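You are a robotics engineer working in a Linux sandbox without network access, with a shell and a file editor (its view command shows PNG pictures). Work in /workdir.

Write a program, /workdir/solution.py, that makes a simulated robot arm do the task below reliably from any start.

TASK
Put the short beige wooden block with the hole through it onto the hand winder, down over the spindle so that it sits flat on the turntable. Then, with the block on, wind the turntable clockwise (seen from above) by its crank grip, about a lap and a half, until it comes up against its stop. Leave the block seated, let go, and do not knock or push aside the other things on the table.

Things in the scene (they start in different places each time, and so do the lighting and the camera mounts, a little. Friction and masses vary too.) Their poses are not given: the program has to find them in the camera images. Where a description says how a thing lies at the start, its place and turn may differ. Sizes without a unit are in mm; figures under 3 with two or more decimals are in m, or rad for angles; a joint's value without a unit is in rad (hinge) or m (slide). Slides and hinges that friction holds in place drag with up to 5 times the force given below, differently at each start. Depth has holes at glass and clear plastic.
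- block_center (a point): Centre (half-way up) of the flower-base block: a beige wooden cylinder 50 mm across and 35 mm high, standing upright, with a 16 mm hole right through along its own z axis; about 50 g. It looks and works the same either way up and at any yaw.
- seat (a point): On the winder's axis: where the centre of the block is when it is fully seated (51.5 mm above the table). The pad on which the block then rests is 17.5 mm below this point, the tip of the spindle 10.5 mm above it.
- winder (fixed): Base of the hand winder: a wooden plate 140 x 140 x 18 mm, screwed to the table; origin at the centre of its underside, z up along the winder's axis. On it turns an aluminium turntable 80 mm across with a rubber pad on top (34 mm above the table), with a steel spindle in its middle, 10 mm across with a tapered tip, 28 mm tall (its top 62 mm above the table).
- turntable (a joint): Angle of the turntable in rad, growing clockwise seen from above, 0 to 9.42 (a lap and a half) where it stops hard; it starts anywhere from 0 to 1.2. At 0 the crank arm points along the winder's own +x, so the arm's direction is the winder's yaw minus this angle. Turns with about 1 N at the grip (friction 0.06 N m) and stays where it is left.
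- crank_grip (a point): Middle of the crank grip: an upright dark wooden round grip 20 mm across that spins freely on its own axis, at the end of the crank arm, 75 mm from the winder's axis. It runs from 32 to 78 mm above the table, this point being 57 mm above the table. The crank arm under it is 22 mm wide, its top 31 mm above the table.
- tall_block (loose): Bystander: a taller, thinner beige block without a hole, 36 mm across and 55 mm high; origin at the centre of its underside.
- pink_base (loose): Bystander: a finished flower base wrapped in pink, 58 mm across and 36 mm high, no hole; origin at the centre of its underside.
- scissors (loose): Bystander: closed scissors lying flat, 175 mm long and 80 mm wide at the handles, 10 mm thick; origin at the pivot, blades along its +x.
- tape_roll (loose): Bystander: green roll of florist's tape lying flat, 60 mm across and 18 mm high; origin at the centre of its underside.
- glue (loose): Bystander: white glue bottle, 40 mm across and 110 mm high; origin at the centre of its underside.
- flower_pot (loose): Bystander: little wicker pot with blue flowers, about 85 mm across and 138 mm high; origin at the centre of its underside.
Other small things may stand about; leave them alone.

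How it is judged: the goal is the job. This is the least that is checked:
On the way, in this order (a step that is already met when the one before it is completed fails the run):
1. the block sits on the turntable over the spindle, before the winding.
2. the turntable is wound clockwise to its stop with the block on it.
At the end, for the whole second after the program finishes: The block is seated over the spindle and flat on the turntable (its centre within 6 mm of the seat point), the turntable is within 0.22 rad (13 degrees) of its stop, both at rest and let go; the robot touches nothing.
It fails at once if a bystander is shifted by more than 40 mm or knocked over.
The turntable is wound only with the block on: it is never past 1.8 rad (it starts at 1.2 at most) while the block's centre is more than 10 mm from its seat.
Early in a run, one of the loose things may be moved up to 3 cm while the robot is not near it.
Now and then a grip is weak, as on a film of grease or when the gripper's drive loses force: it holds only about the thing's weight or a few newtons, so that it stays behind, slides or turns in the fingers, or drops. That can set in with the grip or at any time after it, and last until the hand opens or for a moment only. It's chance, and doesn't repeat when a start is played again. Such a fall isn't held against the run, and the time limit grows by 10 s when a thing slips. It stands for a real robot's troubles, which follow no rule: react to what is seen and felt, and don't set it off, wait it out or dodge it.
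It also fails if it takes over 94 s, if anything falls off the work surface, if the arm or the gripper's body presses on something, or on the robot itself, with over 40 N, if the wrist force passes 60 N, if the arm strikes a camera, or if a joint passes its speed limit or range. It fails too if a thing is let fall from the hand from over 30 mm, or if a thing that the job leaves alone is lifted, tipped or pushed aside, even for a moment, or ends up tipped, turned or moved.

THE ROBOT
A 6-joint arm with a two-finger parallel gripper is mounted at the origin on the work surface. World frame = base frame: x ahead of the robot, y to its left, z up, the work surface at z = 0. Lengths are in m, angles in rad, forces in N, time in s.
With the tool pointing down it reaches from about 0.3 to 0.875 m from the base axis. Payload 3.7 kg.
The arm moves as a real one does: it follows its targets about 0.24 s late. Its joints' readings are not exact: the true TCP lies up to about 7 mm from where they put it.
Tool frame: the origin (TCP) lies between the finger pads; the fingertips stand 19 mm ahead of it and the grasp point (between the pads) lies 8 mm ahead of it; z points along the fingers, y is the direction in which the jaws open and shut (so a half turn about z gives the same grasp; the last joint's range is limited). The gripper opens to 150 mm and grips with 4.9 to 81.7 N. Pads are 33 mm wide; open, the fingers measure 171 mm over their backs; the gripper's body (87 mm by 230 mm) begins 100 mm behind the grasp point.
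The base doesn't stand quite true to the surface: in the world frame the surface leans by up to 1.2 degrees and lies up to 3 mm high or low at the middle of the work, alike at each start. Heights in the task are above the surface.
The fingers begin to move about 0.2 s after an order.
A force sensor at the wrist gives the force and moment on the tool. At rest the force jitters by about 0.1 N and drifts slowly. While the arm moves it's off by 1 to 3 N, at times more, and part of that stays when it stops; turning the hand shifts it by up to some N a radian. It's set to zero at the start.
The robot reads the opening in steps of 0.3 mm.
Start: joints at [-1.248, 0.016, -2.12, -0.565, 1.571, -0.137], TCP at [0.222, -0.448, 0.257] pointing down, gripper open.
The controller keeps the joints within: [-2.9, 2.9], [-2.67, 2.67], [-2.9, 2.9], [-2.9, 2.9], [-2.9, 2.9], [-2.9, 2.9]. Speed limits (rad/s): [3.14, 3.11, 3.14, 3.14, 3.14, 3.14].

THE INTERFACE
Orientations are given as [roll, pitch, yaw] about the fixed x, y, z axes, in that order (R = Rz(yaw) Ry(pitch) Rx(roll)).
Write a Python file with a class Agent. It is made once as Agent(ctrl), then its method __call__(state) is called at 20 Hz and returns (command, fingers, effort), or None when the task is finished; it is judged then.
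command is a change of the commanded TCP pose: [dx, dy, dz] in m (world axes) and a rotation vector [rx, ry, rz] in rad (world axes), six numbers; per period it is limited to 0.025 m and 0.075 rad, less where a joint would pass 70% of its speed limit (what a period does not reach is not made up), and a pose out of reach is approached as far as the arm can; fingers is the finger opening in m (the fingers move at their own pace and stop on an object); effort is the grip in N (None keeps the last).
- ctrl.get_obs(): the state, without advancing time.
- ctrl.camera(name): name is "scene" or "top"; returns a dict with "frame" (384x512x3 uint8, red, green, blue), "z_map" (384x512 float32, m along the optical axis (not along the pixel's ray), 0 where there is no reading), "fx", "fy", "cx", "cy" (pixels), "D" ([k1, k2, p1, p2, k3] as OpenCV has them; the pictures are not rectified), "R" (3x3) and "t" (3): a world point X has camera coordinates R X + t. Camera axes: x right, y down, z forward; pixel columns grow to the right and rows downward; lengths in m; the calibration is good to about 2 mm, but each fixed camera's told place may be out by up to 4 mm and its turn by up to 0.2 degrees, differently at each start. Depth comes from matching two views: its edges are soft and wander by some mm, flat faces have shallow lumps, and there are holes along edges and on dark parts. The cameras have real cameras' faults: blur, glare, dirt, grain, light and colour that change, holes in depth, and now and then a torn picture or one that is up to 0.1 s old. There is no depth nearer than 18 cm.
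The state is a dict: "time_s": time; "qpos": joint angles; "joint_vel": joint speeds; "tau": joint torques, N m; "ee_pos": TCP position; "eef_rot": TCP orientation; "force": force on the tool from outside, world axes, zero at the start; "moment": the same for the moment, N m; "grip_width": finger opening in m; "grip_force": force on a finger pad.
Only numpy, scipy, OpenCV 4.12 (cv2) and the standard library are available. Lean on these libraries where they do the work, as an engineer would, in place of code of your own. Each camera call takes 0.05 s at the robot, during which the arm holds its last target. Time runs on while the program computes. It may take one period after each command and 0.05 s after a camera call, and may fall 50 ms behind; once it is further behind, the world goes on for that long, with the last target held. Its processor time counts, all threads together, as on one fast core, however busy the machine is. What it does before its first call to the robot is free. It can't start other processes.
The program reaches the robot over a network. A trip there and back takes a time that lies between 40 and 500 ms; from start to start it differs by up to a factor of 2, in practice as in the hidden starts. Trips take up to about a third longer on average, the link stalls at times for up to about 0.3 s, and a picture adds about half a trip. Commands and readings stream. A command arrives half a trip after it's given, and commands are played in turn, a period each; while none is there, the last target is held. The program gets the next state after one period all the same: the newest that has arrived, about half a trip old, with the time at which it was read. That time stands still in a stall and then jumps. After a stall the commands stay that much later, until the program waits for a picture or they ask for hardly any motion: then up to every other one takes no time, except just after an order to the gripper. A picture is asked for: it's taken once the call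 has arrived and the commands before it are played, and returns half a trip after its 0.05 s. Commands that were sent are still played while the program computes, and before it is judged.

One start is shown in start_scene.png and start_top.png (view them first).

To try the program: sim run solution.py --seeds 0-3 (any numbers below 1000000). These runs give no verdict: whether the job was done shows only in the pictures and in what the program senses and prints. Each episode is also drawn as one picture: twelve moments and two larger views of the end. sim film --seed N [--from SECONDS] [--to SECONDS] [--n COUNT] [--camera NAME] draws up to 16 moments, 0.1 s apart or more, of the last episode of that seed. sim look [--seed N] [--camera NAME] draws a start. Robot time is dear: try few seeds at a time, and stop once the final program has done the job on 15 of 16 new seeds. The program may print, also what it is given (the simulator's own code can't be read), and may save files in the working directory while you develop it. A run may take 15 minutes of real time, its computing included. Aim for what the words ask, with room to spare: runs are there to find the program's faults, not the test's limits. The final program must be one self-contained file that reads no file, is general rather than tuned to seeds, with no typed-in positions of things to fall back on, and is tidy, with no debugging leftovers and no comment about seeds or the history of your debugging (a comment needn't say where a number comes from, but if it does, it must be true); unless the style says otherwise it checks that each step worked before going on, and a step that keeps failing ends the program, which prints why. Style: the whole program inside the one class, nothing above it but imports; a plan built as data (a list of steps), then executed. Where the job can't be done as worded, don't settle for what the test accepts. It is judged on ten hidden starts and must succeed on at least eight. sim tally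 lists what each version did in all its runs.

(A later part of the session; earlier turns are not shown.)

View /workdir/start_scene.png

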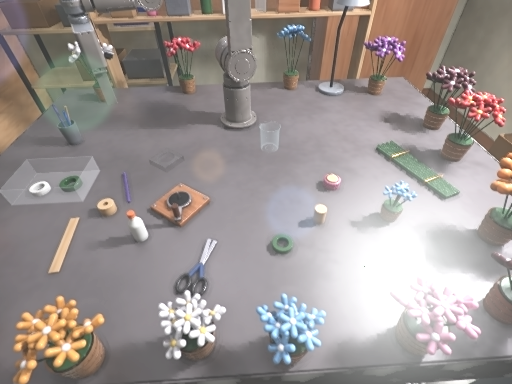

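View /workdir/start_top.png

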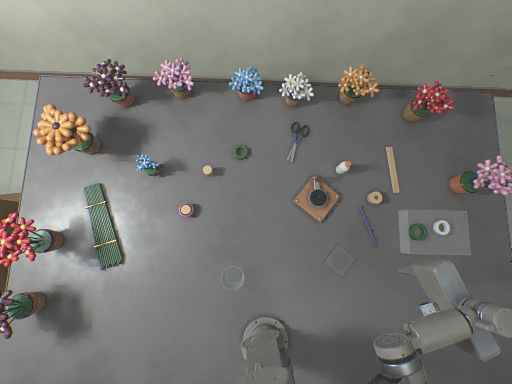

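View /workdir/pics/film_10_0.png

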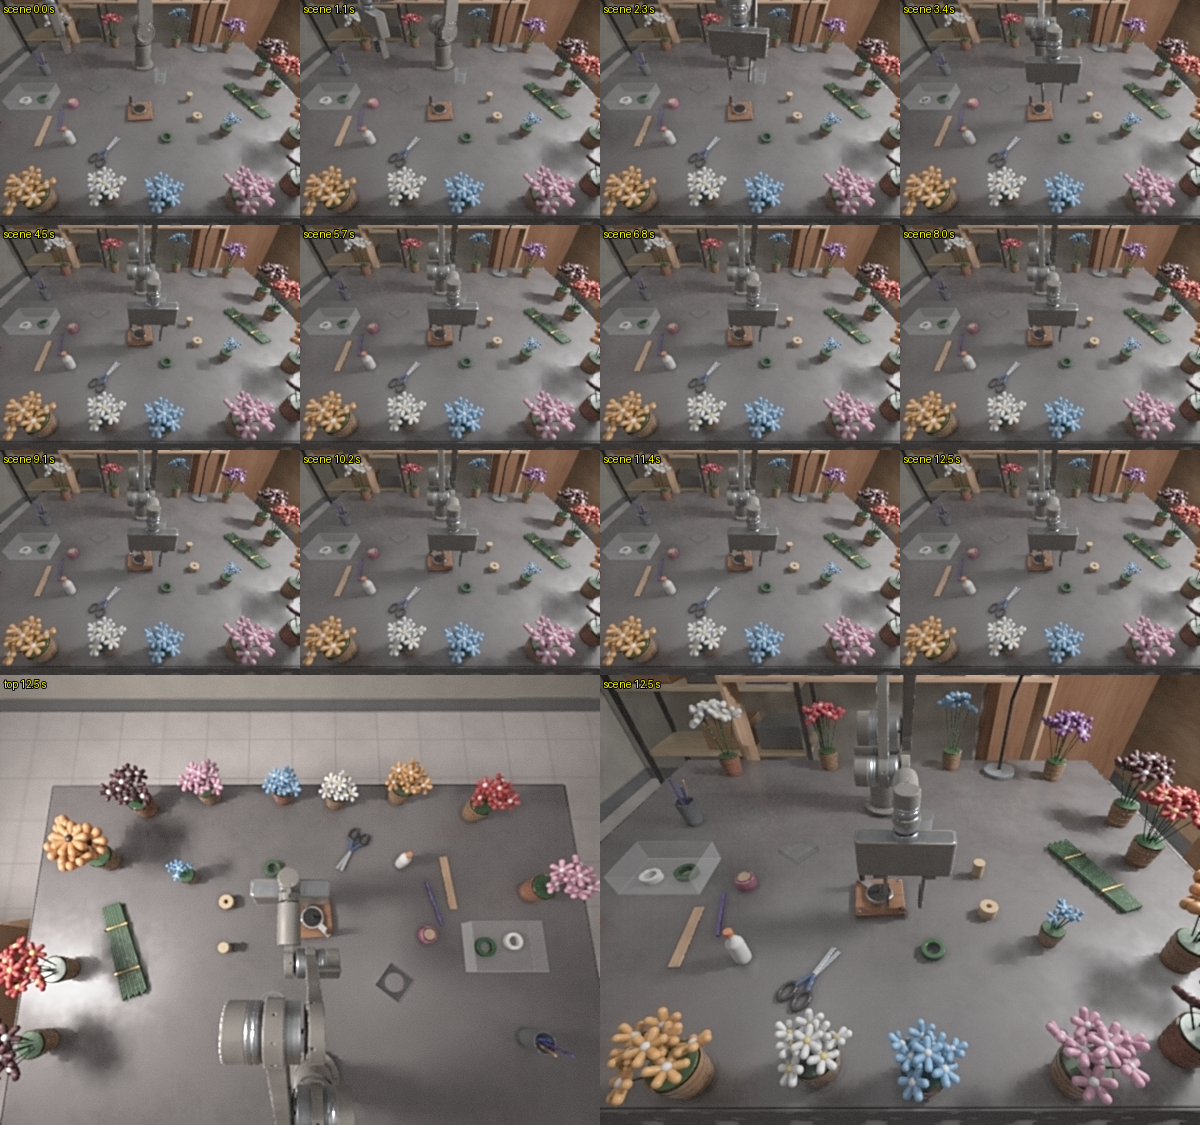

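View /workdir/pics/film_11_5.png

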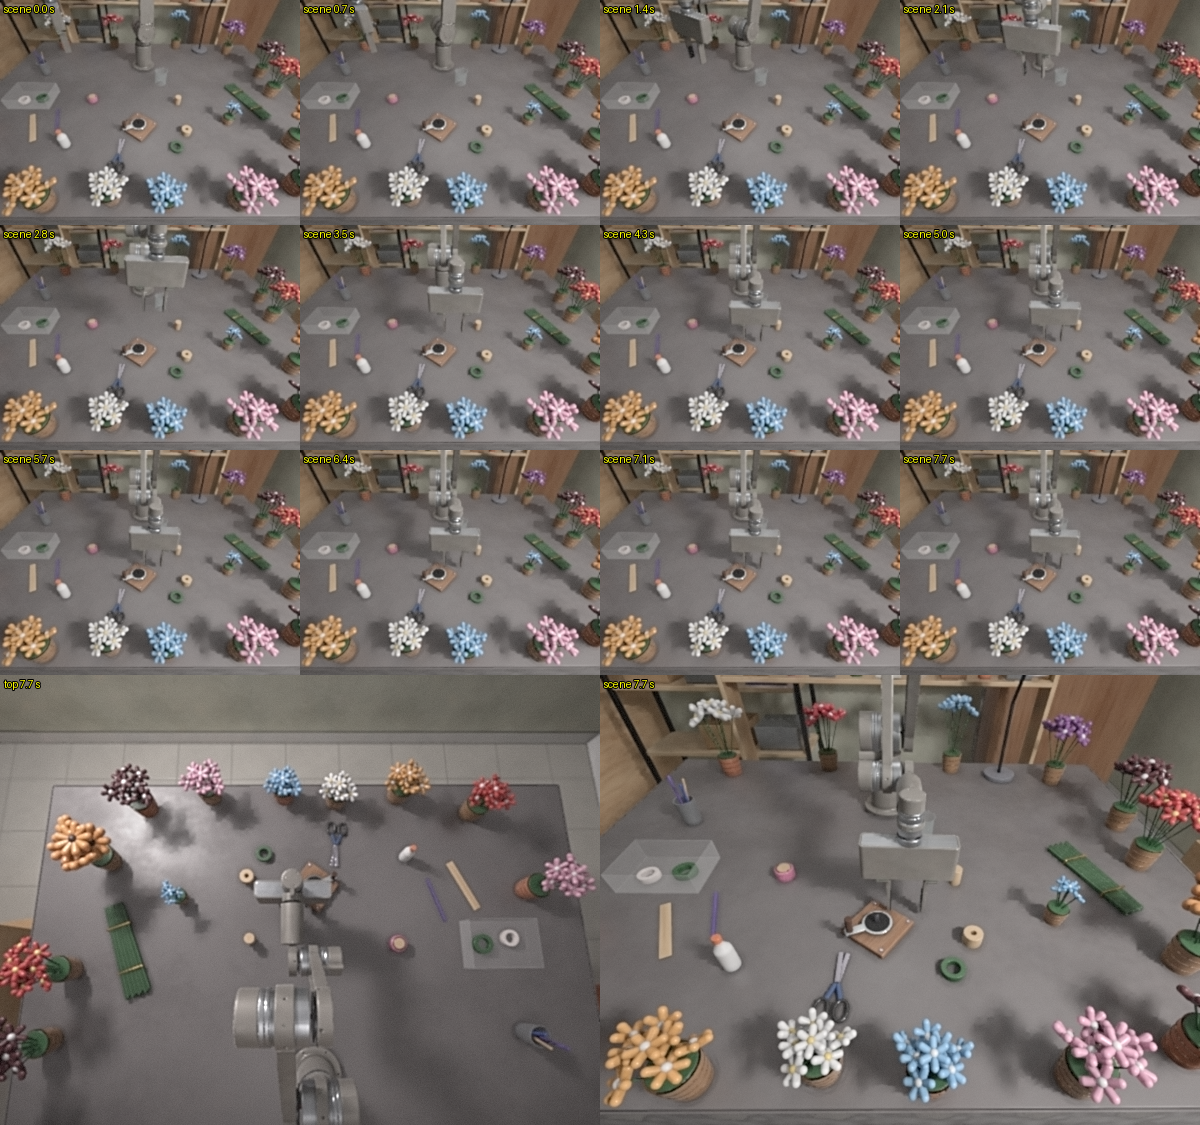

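```bash
cd /workdir; cat > solution.py <<'E'
import warnings

import cv2
import numpy as np
from scipy import ndimage, optimize
from scipy.spatial.transform import Rotation


class Agent:
    """Seats the holed block on the hand winder and winds the crank to its stop.

    Positions are in the table frame: z is the height above the table as the scene camera
    sees it. The hand is measured in that camera too, so that the errors of the camera's
    pose and of the arm's joints drop out. Steps are generators that yield one command per
    period, and raise Failed when their check does not pass.
    """

    class Failed(Exception):
        """A step did not work; the message says why."""

    DT = 0.05
    REACH = (0.3, 0.875)

    BLOCK_R, BLOCK_H, HOLE_R = 0.025, 0.035, 0.008
    PLATE_HALF, PLATE_H = 0.070, 0.018
    PAD_R, PAD_H, TURNTABLE_R = 0.034, 0.034, 0.040
    SPINDLE_H, SEAT_H = 0.062, 0.0515
    CRANK_R, GRIP_R, GRIP_BOTTOM, GRIP_TOP = 0.075, 0.010, 0.032, 0.078
    START_ANGLE_MAX, STOP_ANGLE = 1.2, 9.42

    # The hand, whose place is given throughout by the point between the fingertips.
    TIP_AHEAD = 0.019
    FINGER_HALF_WIDTH, FINGER_THICKNESS = 0.0165, 0.0105
    BODY_HALF, BODY_ABOVE_TIPS = (0.0435, 0.115), 0.111

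    TRAVEL_H = 0.165
    BLOCK_OPENING, CRANK_OPENING = 0.078, 0.044
    # Light grips: the thing slides in the fingers before the stiff arm can press hard.
    BLOCK_EFFORT, CRANK_EFFORT = 14.0, 18.0

    def __init__(self, ctrl):
        self.ctrl = ctrl
        self.state = ctrl.get_obs()
        self.target = np.array(self.state["ee_pos"], float)
        self.target_rot = Rotation.from_euler("xyz", self.state["eef_rot"])
        self.home = self.target.copy()
        self.opening, self.effort = self.state["grip_width"], self.BLOCK_EFFORT
        self.hand_error = np.zeros(3)
        self.rays, self.table = {}, {}
        self.block = None
        self.seated = False
        self.misses = 0

        # (step, step to go back to if it fails, tries, whether it still has to be done)
        always, unseated = (lambda: True), (lambda: not self.seated)
        plan = [
            (self.find_winder, self.find_winder, 4, always),
            (self.find_block, self.find_block, 4, always),
            (self.approach_block, self.find_block, 3, unseated),
            (self.pick_block, self.approach_block, 4, unseated),
            (self.carry_block, self.find_block, 3, unseated),
            (self.align_block, self.find_block, 3, unseated),
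            (self.lower_block, self.align_block, 6, unseated),
            (self.check_seat, self.find_block, 3, always),
            (self.take_crank, self.check_seat, 3, always),
            (self.wind_crank, self.check_seat, 6, always),
            (self.check_result, self.check_seat, 3, always),
        ]
        self.commands = self.execute(plan)

    def __call__(self, state):
        self.state = state
        return next(self.commands, None)

    def execute(self, plan):
        steps = [row[0] for row in plan]
        failures = [0] * len(plan)
        index = 0
        while index < len(plan):
            step, fallback, tries, needed = plan[index]
            try:
                if needed():
                    yield from step()
                index += 1
            except self.Failed as reason:
                failures[index] += 1
                print(f"{self.state['time_s']:.1f} s: {step.__name__} failed: {reason}")
                if failures[index] >= tries:
                    print(f"Giving up: {step.__name__} failed {tries} times.")
                    return
                index = steps.index(fallback)
        print(f"{self.state['time_s']:.1f} s: the block is seated and the crank is at its stop.")

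    # ---------------------------------------------------------------- steps

    def find_winder(self):
        yield from self.wait(self.DT)
        self.table.clear()
        scene, top = self.look("scene", 3), self.look("top", 2)
        self.camera_xy = scene["eye"][:2]
        self.axis, plate_yaw = self.locate_winder(scene)
        self.top_shift = self.axis - self.locate_pad(top, self.axis)
        self.crank = self.locate_crank(scene)
        # The turntable starts within less than a quarter turn, so only one side of the
        # square plate can be the winder's +x.
        middle = self.START_ANGLE_MAX / 2
        wound = middle + self.wrap(plate_yaw - self.crank - middle, np.pi / 2)
        self.crank_stop = self.crank + wound - self.STOP_ANGLE
        self.survey = (scene, top)

    def find_block(self):
        if self.survey is None:
            yield from self.rise()
            yield from self.move(self.to_table(self.home) - [0, 0, self.TIP_AHEAD])
            yield from self.settle()
            self.survey = (self.look("scene", 2), self.look("top", 2))
        (scene, top), self.survey = self.survey, None
        previous, self.block = self.block, self.search_block(scene, top)
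        self.block_still = previous is not None and np.linalg.norm(previous - self.block) < 0.005
        self.seated = self.is_seated(self.block)
        self.top_clutter = self.clutter(top, 0.015) + [*self.top_shift, 0]
        self.scene_clutter = self.clutter(scene, 0.005)

    def approach_block(self):
        """Looks again from above the block, since it or its neighbours may have been moved."""
        self.opening = self.BLOCK_OPENING
        yield from self.rise()
        yield from self.move([*self.block[:2], self.TRAVEL_H], self.facing(self.block))
        yield from self.settle()
        scene = self.look("scene", 2)
        self.measure_hand(scene)
        fit = self.track_block(scene, self.block)
        if fit is not None:
            self.block = fit[0]
        elif not self.block_still:
            raise self.Failed("the block is not seen where it was")
        self.near_clutter = self.clutter(scene, 0.005)

    def pick_block(self):
        tips = self.block - [0, 0, 0.008]
        yaw = self.free_yaw(tips)
        yield from self.move([*tips[:2], self.TRAVEL_H], yaw)
        yield from self.move(tips + [0, 0, 0.04])
        yield from self.settle()
        if (yield from self.descend(tips[2], speed=0.03, force=6.0)):
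            raise self.Failed("the fingers touched something on the way down")
        yield from self.settle()
        if not (yield from self.grasp(2 * self.BLOCK_R, self.BLOCK_EFFORT)):
            yield from self.release(self.BLOCK_OPENING)
            raise self.Failed("the fingers did not close on the block")
        self.picked_at = self.tips()
        self.in_hand = np.array([0, 0, 0.008])
        yield from self.move(self.picked_at + [0, 0, 0.04], speed=0.1)
        yield from self.settle()
        if not self.holds(2 * self.BLOCK_R):
            raise self.Failed("the block stayed behind")

    def carry_block(self):
        start = self.tips()
        height = max(self.highest_between(start[:2], self.axis), self.GRIP_TOP) + 0.035
        held = lambda: self.holds(2 * self.BLOCK_R)
        yield from self.move([*start[:2], height], while_=held)
        yield from self.move([*self.axis, height], self.facing(self.axis), while_=held)
        yield from self.move([*self.axis, self.SPINDLE_H + 0.03], while_=held)
        if not held():
            raise self.Failed("the block slipped out of the fingers")

    def align_block(self):
        """Brings the hole over the spindle, going by where the camera sees the held block."""
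        for _ in range(4):
            yield from self.settle()
            if not self.holds(2 * self.BLOCK_R):
                raise self.Failed("the block slipped out of the fingers")
            fit = self.fit_block(self.look("scene", 2), self.tips() + self.in_hand, held=True)
            if fit is None:
                continue
            centre, up = fit
            self.in_hand = centre - self.tips()
            if up[2] < np.cos(0.15):
                yield from self.put_back()
                raise self.Failed("the block turned in the fingers")
            mouth = centre - up * self.BLOCK_H / 2
            error = [*self.axis, self.SPINDLE_H + 0.010] - mouth
            yield from self.move(self.tips() + error, speed=0.05)
            if np.linalg.norm(error[:2]) < 0.002:
                return
        yield from self.put_back()
        raise self.Failed("the held block could not be lined up with the spindle")

    def lower_block(self):
        # After a miss, the aim is shifted a little, in another direction each time.
        if self.misses > 1:
            shift = 0.004 * self.heading(2.4 * self.misses)
            yield from self.move(self.tips() + [*shift, 0], speed=0.05)
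        yield from self.settle()
        below_tips = self.BLOCK_H / 2 - self.in_hand[2]
        stages = [(self.SPINDLE_H + 0.003, 0.02), (self.SPINDLE_H - 0.009, 0.006),
                  (self.PAD_H + 0.003, 0.015), (self.PAD_H - 0.006, 0.004)]
        rest_force = self.state["force"]
        for height, speed in stages:
            if (yield from self.descend(height + below_tips, speed, 4.0, rest_force)):
                break
        if self.tips()[2] - below_tips > self.PAD_H + 0.012:
            self.misses += 1
            yield from self.move([*self.tips()[:2], self.SPINDLE_H + 0.010 + below_tips], speed=0.05)
            raise self.Failed("the block caught on the spindle")
        yield from self.release(self.BLOCK_OPENING)

    def check_seat(self):
        self.seated = False
        scene = yield from self.view_winder()
        self.measure_hand(scene)
        self.crank += self.wrap(self.locate_crank(scene) - self.crank)
        self.require_seated(scene)
        self.seated = True

    def take_crank(self):
        grip = self.axis + self.CRANK_R * self.heading(self.crank)
        self.opening = self.CRANK_OPENING
        yield from self.move([*grip, self.GRIP_TOP + 0.03])
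        yield from self.move([*grip, self.GRIP_TOP + 0.008])
        yield from self.settle()
        if (yield from self.descend(self.GRIP_BOTTOM + 0.014, speed=0.03, force=6.0)):
            raise self.Failed("the fingers touched something on the way down")
        yield from self.settle()
        self.rest_force = self.state["force"]
        if not (yield from self.grasp(2 * self.GRIP_R, self.CRANK_EFFORT)):
            yield from self.release(self.CRANK_OPENING)
            raise self.Failed("the fingers did not close on the crank grip")

    def wind_crank(self):
        """Follows the crank's circle, moving its centre to give way to forces across the path."""
        centre = self.tips() - [*(self.CRANK_R * self.heading(self.crank)), 0]
        angle, rate, drags, trouble = self.crank, 0.0, [], None
        while True:
            self.crank = angle + self.wrap(self.bearing(self.measured_tips() - centre) - angle)
            outward = self.heading(self.crank)
            force = self.state["force"] - self.rest_force
            radial = force[:2] @ outward
            drag = force[:2] @ self.heading(self.crank + np.pi / 2)
            left = self.crank - self.crank_stop
            usual_drag = np.median(drags[-60:]) if drags else 5.0
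            if left < 0.2 and drag > usual_drag + 6.0:
                break
            if not self.holds(2 * self.GRIP_R):
                trouble = "the crank grip slipped out of the fingers"
            elif np.linalg.norm(force) > 28.0:
                trouble = "the crank binds"
            elif left < -0.15:
                trouble = "no stop was felt"
            if trouble:
                break
            if left > 0.25 and rate > 0.2:
                drags.append(drag)
            centre += 0.00012 * self.DT * np.array([*(2 * radial * outward), force[2]])
            rate = min(rate + 0.5 * self.DT, np.clip(1.2 * (angle - self.crank_stop - 0.05), 0.06, 0.55))
            angle -= rate * self.DT
            yield self.command(centre + [*(self.CRANK_R * self.heading(angle)), 0])
        yield from self.move(self.measured_tips(), speed=0.2)
        yield from self.release(self.CRANK_OPENING)
        if trouble:
            raise self.Failed(trouble)

    def check_result(self):
        scene = yield from self.view_winder()
        self.crank += self.wrap(self.locate_crank(scene) - self.crank)
        if abs(self.crank - self.crank_stop) > 0.1:
            raise self.Failed(f"the crank is {self.crank - self.crank_stop:.2f} rad from its stop")
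        self.require_seated(scene)

    # ---------------------------------------------------------------- parts of steps

    def put_back(self):
        """Sets the held block down where it was picked up."""
        start = self.tips()
        height = max(self.highest_between(start[:2], self.picked_at[:2]), self.GRIP_TOP) + 0.045
        yield from self.move([*start[:2], height])
        yield from self.move([*self.picked_at[:2], height], self.pick_yaw)
        yield from self.move(self.picked_at + [0, 0, 0.025])
        yield from self.settle()
        yield from self.descend(self.picked_at[2], speed=0.01, force=3.0)
        yield from self.release(self.BLOCK_OPENING)

    def view_winder(self):
        """Moves the hand up and behind the winder, and returns a view of both."""
        yaw = self.facing(self.axis)
        yield from self.rise()
        yield from self.move([*(self.axis - 0.03 * self.heading(yaw)), self.TRAVEL_H], yaw)
        yield from self.settle()
        return self.look("scene", 2)

    def is_seated(self, centre):
        return np.linalg.norm(centre[:2] - self.axis) < 0.007 and abs(centre[2] - self.SEAT_H) < 0.005

    def require_seated(self, scene):
        fit = self.fit_block(scene, np.array([*self.axis, self.SEAT_H]))
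        if fit is None or not self.is_seated(fit[0]):
            raise self.Failed("the block is not seen seated on the turntable")

    def free_yaw(self, tips):
        """The hand's yaw that keeps the open fingers and the body clear of other things."""
        points = np.vstack([self.top_clutter, self.near_clutter]) - tips
        distance = np.linalg.norm(points[:, :2], axis=1)
        points = points[(distance > self.BLOCK_R + 0.008) & (distance < 0.16) & (points[:, 2] > -0.006)]
        preferred = self.facing(tips)
        yaws = preferred + np.radians(np.arange(-90, 91, 5))
        scores = []
        for yaw in yaws:
            local = np.abs(Rotation.from_euler("z", -yaw).apply(points)[:, :2])
            finger = (self.FINGER_HALF_WIDTH, self.BLOCK_OPENING / 2 + self.FINGER_THICKNESS)
            half = np.where(points[:, 2:] > self.BODY_ABOVE_TIPS - 0.015, self.BODY_HALF, finger)
            gaps = np.sort(np.append(np.max(local - half, axis=1), [0.02] * 3))
            scores.append(np.minimum(gaps[2], 0.02) - 0.002 * abs(yaw - preferred))
        self.pick_yaw = yaws[np.argmax(scores)]
        return self.pick_yaw

    def highest_between(self, start, end):
        """Height of the tallest thing near the straight way between two places."""
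        points = np.vstack([self.top_clutter, self.scene_clutter])
        way = end - start
        share = np.clip((points[:, :2] - start) @ way / max(way @ way, 1e-9), 0, 1)
        near = np.linalg.norm(points[:, :2] - start - share[:, None] * way, axis=1) < 0.06
        return points[near, 2].max(initial=0.0)

    # ---------------------------------------------------------------- motion

    @staticmethod
    def wrap(angle, period=2 * np.pi):
        return (angle + period / 2) % period - period / 2

    @staticmethod
    def heading(angle):
        return np.stack([np.cos(angle), np.sin(angle)], axis=-1)

    @staticmethod
    def bearing(vector):
        return np.arctan2(vector[..., 1], vector[..., 0])

    def facing(self, place):
        """The hand's yaw at which the scene camera looks between the fingers."""
        return self.bearing(self.camera_xy - place[:2])

    def to_table(self, world):
        lean, origin = self.table["scene"]
        return lean.inv().apply(world - origin)

    def tips(self):
        return self.to_table(self.target) - [0, 0, self.TIP_AHEAD] + self.hand_error

    def measured_tips(self):
        return self.to_table(self.state["ee_pos"]) - [0, 0, self.TIP_AHEAD] + self.hand_error

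    def command(self, tips=None, rotation=None):
        """One period's command; whatever is not given is held."""
        lean, origin = self.table["scene"] if self.table else (None, None)
        change = np.zeros(6)
        if tips is not None:
            target = lean.apply(tips - self.hand_error + [0, 0, self.TIP_AHEAD]) + origin
            change[:3], self.target = target - self.target, target
        if rotation is not None:
            change[3:], self.target_rot = (rotation * self.target_rot.inv()).as_rotvec(), rotation
        return change, self.opening, self.effort

    def wait(self, seconds):
        for _ in range(round(seconds / self.DT)):
            yield self.command()

    def settle(self):
        """Waits until the arm is reported at rest at its target."""
        for _ in range(40):
            yield self.command()
            error = np.linalg.norm(self.state["ee_pos"] - self.target)
            if error < 0.001 and np.abs(self.state["joint_vel"]).max() < 0.02:
                return

    def move(self, tips, yaw=None, speed=0.25, while_=lambda: True):
        """A straight, smooth move at a mean speed; it is abandoned once while_ is false."""
        start, start_rot = self.tips(), self.target_rot
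        way, turn = np.asarray(tips) - start, np.zeros(3)
        if yaw is not None:
            goal_rot = self.table["scene"][0] * Rotation.from_euler("xyz", [np.pi, 0, yaw])
            turn = (goal_rot * start_rot.inv()).as_rotvec()
        length = np.linalg.norm(way)
        seconds = max(length / speed, np.sqrt(3 * length), np.linalg.norm(turn) / 0.8, self.DT)
        count = int(np.ceil(seconds / self.DT))
        for share in (1 - np.cos(np.linspace(0, np.pi, count + 1)[1:])) / 2:
            if not while_():
                return
            yield self.command(start + share * way, Rotation.from_rotvec(share * turn) * start_rot)

    def rise(self):
        here = self.tips()
        if here[2] < self.TRAVEL_H - 0.01:
            yield from self.move([*here[:2], self.TRAVEL_H])

    def descend(self, height, speed, force, rest_force=None):
        """Lowers the fingertips to a height; returns whether a touch stopped them first."""
        rest = (self.state["force"] if rest_force is None else rest_force)[2]
        while (here := self.tips())[2] > height + 1e-6:
            if self.state["force"][2] - rest > force:
                yield self.command([*here[:2], self.measured_tips()[2]] + np.zeros(3))
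                return True
            yield self.command(here - [0, 0, min(speed * self.DT, here[2] - height)])
        return False

    def holds(self, width):
        return abs(self.state["grip_width"] - width) < 0.006

    def grasp(self, width, effort):
        """Closes the fingers; returns whether they stopped on a thing of the given width."""
        self.opening, self.effort = 0.0, effort
        widths = []
        for _ in range(60):
            yield self.command()
            widths.append(self.state["grip_width"])
            if len(widths) > 4 and widths[0] - widths[-1] > 0.004 and np.ptp(widths[-4:]) < 0.0004 \
                    and (self.state["grip_force"] > 0.5 or len(widths) > 40):
                break
        return self.holds(width)

    def release(self, opening):
        self.opening = opening
        for _ in range(50):
            yield self.command()
            if self.state["grip_width"] > opening - 0.003:
                return

    # ---------------------------------------------------------------- perception

    def look(self, name, count):
        """Merges a few pictures into one view, whose pixels have points in the table frame."""
        shots = [self.ctrl.camera(name) for _ in range(count)]
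        shot = shots[0]
        matrix = np.array([[shot["fx"], 0, shot["cx"]], [0, shot["fy"], shot["cy"]], [0, 0, 1]])
        rows, columns = shot["z_map"].shape
        if name not in self.rays:
            pixels = np.dstack(np.meshgrid(np.arange(float(columns)), np.arange(float(rows))))
            flat = cv2.undistortPoints(pixels.reshape(-1, 1, 2), matrix, shot["D"])
            self.rays[name] = np.dstack([flat.reshape(rows, columns, 2), np.ones((rows, columns))])
        depths = np.array([s["z_map"] for s in shots])
        readings = (depths > 0).sum(axis=0)
        depth = np.where(readings > 0, depths.sum(axis=0) / np.maximum(readings, 1), np.nan)
        world = (self.rays[name] * depth[..., None] - shot["t"]) @ shot["R"]
        if name not in self.table:
            self.table[name] = self.fit_table(world)
        lean, origin = self.table[name]
        rotation, shift = shot["R"] @ lean.as_matrix(), shot["R"] @ origin + shot["t"]
        return {
            "colour": np.mean([s["frame"] for s in shots], axis=0, dtype=np.float32),
            "points": (world - origin) @ lean.as_matrix(),
            "eye": -rotation.T @ shift,
            "projection": (cv2.Rodrigues(rotation)[0], shift, matrix, shot["D"]),
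        }

    def in_reach(self, points):
        distance = np.hypot(points[..., 0], points[..., 1])
        return (points[..., 0] > 0) & (distance > self.REACH[0]) & (distance < self.REACH[1])

    def fit_table(self, world):
        """The table frame's lean and origin in the world."""
        points = world[::3, ::3].reshape(-1, 3)
        points = points[self.in_reach(points) & (np.abs(points[:, 2]) < 0.03)]
        design = np.c_[points[:, :2], np.ones(len(points))]
        keep = np.ones(len(points), bool)
        for _ in range(5):
            plane = np.linalg.lstsq(design[keep], points[keep, 2], rcond=None)[0]
            error = np.abs(design @ plane - points[:, 2])
            keep = error < 3.5 * np.median(error)
        return Rotation.from_rotvec([plane[1], -plane[0], 0]), np.array([0, 0, plane[2]])

    @staticmethod
    def sample(view, image, xy, height):
        """Reads an image at the pixels that show the given places at the given height."""
        points = np.dstack([xy, np.full(xy.shape[:2], height)]).reshape(-1, 3)
        pixels = cv2.projectPoints(points, *view["projection"])[0].reshape(xy.shape)
        return cv2.remap(image.astype(np.float32), pixels.astype(np.float32), None, cv2.INTER_LINEAR)

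    def plan_grid(self, step):
        """Places on a square grid ahead of the robot, out to its reach."""
        reach = self.REACH[1]
        return np.dstack(np.meshgrid(np.arange(0, reach, step), np.arange(-reach, reach, step)))

    @staticmethod
    def ring_mean(image, inner, outer, step):
        size = int(outer / step)
        radius = step * np.hypot(*np.mgrid[-size:size + 1, -size:size + 1])
        kernel = ((radius >= inner) & (radius <= outer)).astype(np.float32)
        return cv2.filter2D(image, -1, kernel / kernel.sum())

    def clutter(self, view, lowest):
        """Points of the things that stand on the table, below the travelling hand."""
        points = view["points"]
        raised = ndimage.binary_opening(points[..., 2] > lowest, np.ones((2, 2)))
        return points[raised & self.in_reach(points) & (points[..., 2] < self.TRAVEL_H - 0.02)]

    def locate_winder(self, scene):
        """The winder's axis, and the yaw of its plate up to a quarter turn."""
        step, heights = 0.004, scene["points"][..., 2]
        grid = self.plan_grid(step)
        on_plate = np.abs(heights - self.PLATE_H) < 0.005
        plate = self.sample(scene, on_plate, grid, self.PLATE_H)
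        pad = self.sample(scene, ~(np.abs(heights - self.PAD_H) > 0.006), grid, self.PAD_H)
        score = (self.ring_mean(plate, self.TURNTABLE_R + 0.008, self.PLATE_HALF, step)
                 * self.ring_mean(pad, 0, self.TURNTABLE_R, step) * self.in_reach(grid))
        if score.max() < 0.3:
            raise self.Failed("the winder is not seen")
        axis = self.locate_pad(scene, grid[np.unravel_index(score.argmax(), score.shape)])

        # The plate's yaw is the one at which a square of its size has the plate just inside
        # its outline and none just outside.
        yaws = np.radians(np.arange(0, 90, 0.25))
        along = np.linspace(-self.PLATE_HALF, self.PLATE_HALF, 30)
        match = 0
        for inset in (-0.006, -0.002, 0.002, 0.006):
            side = self.PLATE_HALF - inset + 1j * along
            outline = np.outer(np.exp(1j * yaws), np.outer(1j ** np.arange(4), side))
            places = axis + np.dstack([outline.real, outline.imag])
            match = match + np.sign(inset) * self.sample(scene, on_plate, places, self.PLATE_H).sum(axis=1)
        return axis, yaws[ndimage.gaussian_filter1d(match, 4, mode="wrap").argmax()]

    def locate_pad(self, view, guess):
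        """Centre of the dark rubber pad, from a circle fitted to its edge."""
        brightness, height = view["colour"].mean(axis=2), self.PAD_H - 0.001
        directions = self.heading(np.linspace(0, 2 * np.pi, 72, endpoint=False))
        centre = guess
        for band in (0.016, 0.008, 0.005):
            radii = self.PAD_R + np.arange(-band, band, 0.00025)
            profiles = self.sample(view, brightness, centre + directions[:, None] * radii[:, None], height)
            rise = ndimage.gaussian_filter1d(profiles, 5, axis=1, order=1, mode="nearest")
            edge = centre + directions * radii[rise.argmax(axis=1), None]
            fit = optimize.least_squares(
                lambda p: np.linalg.norm(edge - p[:2], axis=1) - p[2], [*centre, self.PAD_R],
                loss="cauchy", f_scale=band / 5, x_scale=0.001)
            centre = fit.x[:2]
        if np.median(np.abs(fit.fun)) > 0.0015 or abs(fit.x[2] - self.PAD_R) > 0.003:
            raise self.Failed("the turntable's pad is not seen clearly")
        return centre

    @staticmethod
    def cylinder_distance(offsets, up, radius, half_height):
        """Signed distance of points from a cylinder centred at their origin."""
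        axial = offsets @ up
        beyond = np.c_[np.linalg.norm(offsets - np.outer(axial, up), axis=1) - radius,
                       np.abs(axial) - half_height]
        return np.linalg.norm(np.maximum(beyond, 0), axis=1) + np.minimum(beyond.max(axis=1), 0)

    def locate_crank(self, scene):
        """Direction of the crank grip from the winder's axis."""
        points = scene["points"].reshape(-1, 3) - [*self.axis, 0]
        on_circle = np.abs(np.hypot(points[:, 0], points[:, 1]) - self.CRANK_R) < self.GRIP_R + 0.004
        points = points[on_circle & (points[:, 2] > self.GRIP_BOTTOM + 0.012)
                        & (points[:, 2] < self.GRIP_TOP + 0.005)]
        middle, half = (self.GRIP_TOP + self.GRIP_BOTTOM) / 2, (self.GRIP_TOP - self.GRIP_BOTTOM) / 2

        def support(angle):
            offsets = points - [*(self.CRANK_R * self.heading(angle)), middle]
            distance = self.cylinder_distance(offsets, np.array([0, 0, 1.0]), self.GRIP_R, half)
            return np.exp(-0.5 * (distance / 0.003) ** 2).sum()

        angles = np.linspace(-np.pi, np.pi, 720, endpoint=False)
        supports = np.array([support(angle) for angle in angles])
        if supports.max() < 12:
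            raise self.Failed("the crank grip is not seen")
        return angles[supports.argmax()]

    def search_block(self, scene, top):
        """Finds the block from above, as a raised, warm-coloured ring around a dark hole."""
        step = 0.002
        grid = self.plan_grid(step)
        colour, heights = top["colour"], top["points"][..., 2]
        red, green, blue = cv2.split(colour)
        smooth = cv2.medianBlur(np.nan_to_num(heights).astype(np.float32), 3)
        wood = (smooth > 0.024) & (smooth < 0.11) & (red > blue) & (green > blue - 5)
        wood = self.sample(top, wood, grid, self.BLOCK_H)
        light = self.sample(top, green, grid, self.BLOCK_H)
        face = self.ring_mean(light, self.HOLE_R + 0.004, self.BLOCK_R - 0.004, step)
        hole = self.ring_mean(light, 0, self.HOLE_R - 0.003, step)
        spread = np.sqrt(np.abs(self.ring_mean(light ** 2, self.HOLE_R + 0.004, self.BLOCK_R - 0.004, step)
                                - face ** 2))
        ring = self.ring_mean(wood, self.HOLE_R + 0.004, self.BLOCK_R - 0.004, step)
        score = (face - hole - spread) / (face + 1) * (ring > 0.7) * self.in_reach(grid)
        self.score = score
        if score.max() < 0.08:
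            raise self.Failed("the block is not seen")
        place = grid[np.unravel_index(score.argmax(), score.shape)]
        around = place + 0.016 * self.heading(np.linspace(0, 2 * np.pi, 24)[None])
        height = max(np.median(self.sample(top, smooth, around, self.BLOCK_H)), self.BLOCK_H)
        eye = top["eye"]
        place = eye[:2] + (place - eye[:2]) * (eye[2] - height) / (eye[2] - self.BLOCK_H)
        guess = np.array([*(place + self.top_shift), height - self.BLOCK_H / 2])
        fit = self.fit_block(scene, guess)
        return guess if fit is None else fit[0]

    def track_block(self, scene, guess):
        """Fits the block after following its top face from where it was last seen."""
        points = scene["points"].reshape(-1, 3)
        face = points[np.abs(points[:, 2] - guess[2] - self.BLOCK_H / 2) < 0.004, :2]
        place = guess[:2]
        for _ in range(8):
            near = face[np.linalg.norm(face - place, axis=1) < self.BLOCK_R + 0.007]
            if len(near):
                place = near.mean(axis=0)
        return self.fit_block(scene, np.array([*place, guess[2]])) or self.fit_block(scene, guess)

    def fit_block(self, scene, guess, held=False):
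        """The centre and axis of the block near a guess, or None if it is not there."""
        points = scene["points"].reshape(-1, 3)
        points = points[(np.linalg.norm(points - guess, axis=1) < 0.05) & (points[:, 2] > 0.004)]
        if held:
            across = (points - self.tips())[:, :2] @ self.heading(self.facing(self.axis) + np.pi / 2)
            points = points[np.abs(across) < self.BLOCK_R - 0.003]
        from_axis = np.linalg.norm(points[:, :2] - self.axis, axis=1)
        points = points[(from_axis > self.TURNTABLE_R + 0.003) | (points[:, 2] > self.PAD_H + 0.004)]

        def up_of(pose):
            return Rotation.from_rotvec([pose[3], pose[4], 0]).apply([0, 0, 1])

        def distances(pose, subset):
            return self.cylinder_distance(subset - pose[:3], up_of(pose), self.BLOCK_R, self.BLOCK_H / 2)

        pose = np.array([*guess, 0, 0])
        for margin, scale in ((0.012, 0.004), (0.005, 0.0015), (0.004, 0.0012)):
            offsets, up = points - pose[:3], up_of(pose)
            off_hole = np.linalg.norm(np.cross(offsets, up), axis=1) > self.HOLE_R + 0.003
            subset = points[(np.abs(distances(pose, points)) < margin) & off_hole]
            if len(subset) < 50:
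                return None
            pose = optimize.least_squares(distances, pose, args=(subset,), loss="cauchy", f_scale=scale,
                                          x_scale=[0.001] * 3 + [0.04] * 2, max_nfev=20).x
        # The visible surface must be there in the depth: count it against what is expected.
        sight = scene["eye"] - pose[:3]
        distance = np.linalg.norm(sight)
        slant = abs(sight @ up_of(pose)) / distance
        area = np.pi * self.BLOCK_R ** 2 * slant + 2 * self.BLOCK_R * self.BLOCK_H * np.sqrt(1 - slant ** 2)
        expected = area * (scene["projection"][2][0, 0] / distance) ** 2
        found = np.sum(np.abs(distances(pose, subset)) < 0.002)
        self.quality = found / expected
        return (pose[:3], up_of(pose)) if found > 0.35 * expected else None

    def measure_hand(self, scene):
        """Corrects the hand's place by where the camera sees the open fingers, which face it."""
        tips = self.measured_tips()
        x_axis = self.table["scene"][0].inv().apply(self.target_rot.apply([1, 0, 0]))
        turn = Rotation.from_euler("z", self.bearing(x_axis))
        points = scene["points"].reshape(-1, 3)
        points = turn.inv().apply(points[np.linalg.norm(points - tips, axis=1) < 0.11] - tips)
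        middle = (self.state["grip_width"] + self.FINGER_THICKNESS) / 2
        errors = []
        for side in (-middle, middle):
            finger = points[(np.abs(points[:, 1] - side) < 0.019) & (np.abs(points[:, 0]) < 0.035)
                            & (points[:, 2] > -0.016) & (points[:, 2] < 0.08)]
            shank = finger[finger[:, 2] > 0.02]
            if len(shank) < 15:
                raise self.Failed("the fingers are not seen")
            front = np.percentile(shank[:, 0], 75)
            lowest = np.sort(finger[finger[:, 0] > front - 0.006, 2])[1]
            errors.append([front - 0.0145, np.mean(shank[shank[:, 0] > front - 0.008, 1]) - side, lowest - 0.002])
        self.hand_error = self.hand_error + turn.apply(np.mean(errors, axis=0))
E
cat > off.py <<'E'
import pickle,numpy as np,cv2,time,glob,sys
from solution import Agent
from scipy import ndimage
np.set_printoptions(precision=1,suppress=True)
class C:
    def __init__(s,d,i=0): s.d=d;s.i={'scene':i,'top':i}
    def get_obs(s): return s.d['st']
    def camera(s,n): s.i[n]+=1; return s.d[n][s.i[n]%len(s.d[n])]
for f in sorted(glob.glob('data/g*.pkl')):
  d=pickle.load(open(f,'rb'))
  for i in (0,2):
    a=Agent(C(d,i));t=time.process_time()
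    try:
        list(a.find_winder());sc,top=a.survey;t1=time.process_time();list(a.find_block())
    except Agent.Failed as e: print(f,e);continue
    s=a.score;pk=np.sort(s[(s==ndimage.maximum_filter(s,25))])[::-1][:2]
    b,u=a.fit_block(sc,a.block) or (a.block,np.zeros(3))
    print(f,'axis',a.axis*1e3,'shift',a.top_shift*1e3,'wound %.3f crank %.3f'%(a.crank_stop+9.42-a.crank,a.crank),'blk',a.block*1e3,'tilt',u[:2]*57,'q %.2f'%a.quality,'pk',pk*100,'t %.2f %.2f'%(t1-t,time.process_time()-t1))
E
python3 off.py
```

```text
data/g0.pkl axis [ 452.3 -184.4] shift [-3.   3.8] wound 1.056 crank -2.871 blk [654.7 237.8  16.8] tilt [-0.9 -0.4] q 0.81 pk [74.  8.] t 0.22 0.38
data/g0.pkl axis [ 452.3 -184.5] shift [-2.9  3.9] wound 1.060 crank -2.871 blk [654.4 238.1  16.7] tilt [-1.1 -0.5] q 0.82 pk [74.8  6.4] t 0.16 0.28
data/g1.pkl axis [625.4  12.1] shift [ 7.4 -7.7] wound 0.720 crank 0.646 blk [518.9 266.6  17.3] tilt [-1.  1.] q 0.80 pk [75.8  3.6] t 0.17 0.31
data/g1.pkl axis [625.4  12.1] shift [ 7.6 -7.7] wound 0.716 crank 0.646 blk [519.2 266.7  16.8] tilt [-1.5  0.8] q 0.79 pk [73.5  2.9] t 0.17 0.25
data/g2.pkl axis [ 482.4 -107.5] shift [0.2 1.7] wound 1.134 crank -1.187 blk [ 549.3 -447.1   17.2] tilt [-0.6  0.3] q 1.10 pk [45.3  2.8] t 0.16 0.28
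data/g2.pkl axis [ 482.4 -107.5] shift [0.2 1.6] wound 1.134 crank -1.187 blk [ 549.  -447.4   17.2] tilt [-1.5  1. ] q 1.12 pk [44.8  1.7] t 0.17 0.28
data/g3.pkl axis [523.6  -3.8] shift [-5.1 -2. ] wound 0.860 crank -2.382 blk [576.7 317.1  17.4] tilt [-0.1  1.1] q 0.85 pk [59. -0.] t 0.17 0.29
data/g3.pkl axis [523.7  -3.7] shift [-5.  -1.8] wound 0.890 crank -2.391 blk [576.6 316.9  17.1] tilt [-0.4  0.6] q 0.86 pk [58.8  0. ] t 0.17 0.32
data/g4.pkl axis [638.6 -11.7] shift [ 3.8 -2.5] wound 0.545 crank -1.178 blk [674.1 233.7  17.1] tilt [-0.   0.8] q 0.84 pk [59.5  5.1] t 0.17 0.28
data/g4.pkl axis [638.6 -11.7] shift [ 3.8 -2.5] wound 0.545 crank -1.178 blk [674.  233.8  17.1] tilt [0.6 0.8] q 0.86 pk [62.2  5.4] t 0.17 0.28
data/g5.pkl axis [ 537.6 -138.3] shift [-3.7 -3.6] wound 0.729 crank -2.347 blk [502.3 168.6  16.8] tilt [-1.1  0.8] q 0.78 pk [69.5  2. ] t 0.17 0.22
data/g5.pkl axis [ 537.6 -138.3] shift [-3.6 -3.6] wound 0.737 crank -2.356 blk [502.4 168.8  16.6] tilt [-1.   1.7] q 0.77 pk [71.   1.4] t 0.16 0.22
data/g6.pkl axis [ 529.2 -204.5] shift [ 2.4 -0.9] wound 1.082 crank -1.527 blk [521.  168.6  16.1] tilt [-0.5  0.5] q 0.80 pk [79.7 15.1] t 0.16 0.27
data/g6.pkl axis [ 529.2 -204.5] shift [ 2.3 -0.8] wound 1.082 crank -1.527 blk [520.8 168.5  16.3] tilt [-0.6  0.5] q 0.81 pk [79.2  1.6] t 0.16 0.21
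data/g7.pkl axis [557.9   8.6] shift [-3.   3.9] wound 0.842 crank -1.379 blk [ 479.6 -297.6   17. ] tilt [2.9 0. ] q 0.96 pk [55.   4.6] t 0.16 0.25
data/g7.pkl axis [557.9   8.6] shift [-3.   3.9] wound 0.838 crank -1.379 blk [ 479.2 -297.4   17.1] tilt [ 3.3 -0.4] q 0.97 pk [54.9  3.5] t 0.16 0.25
```

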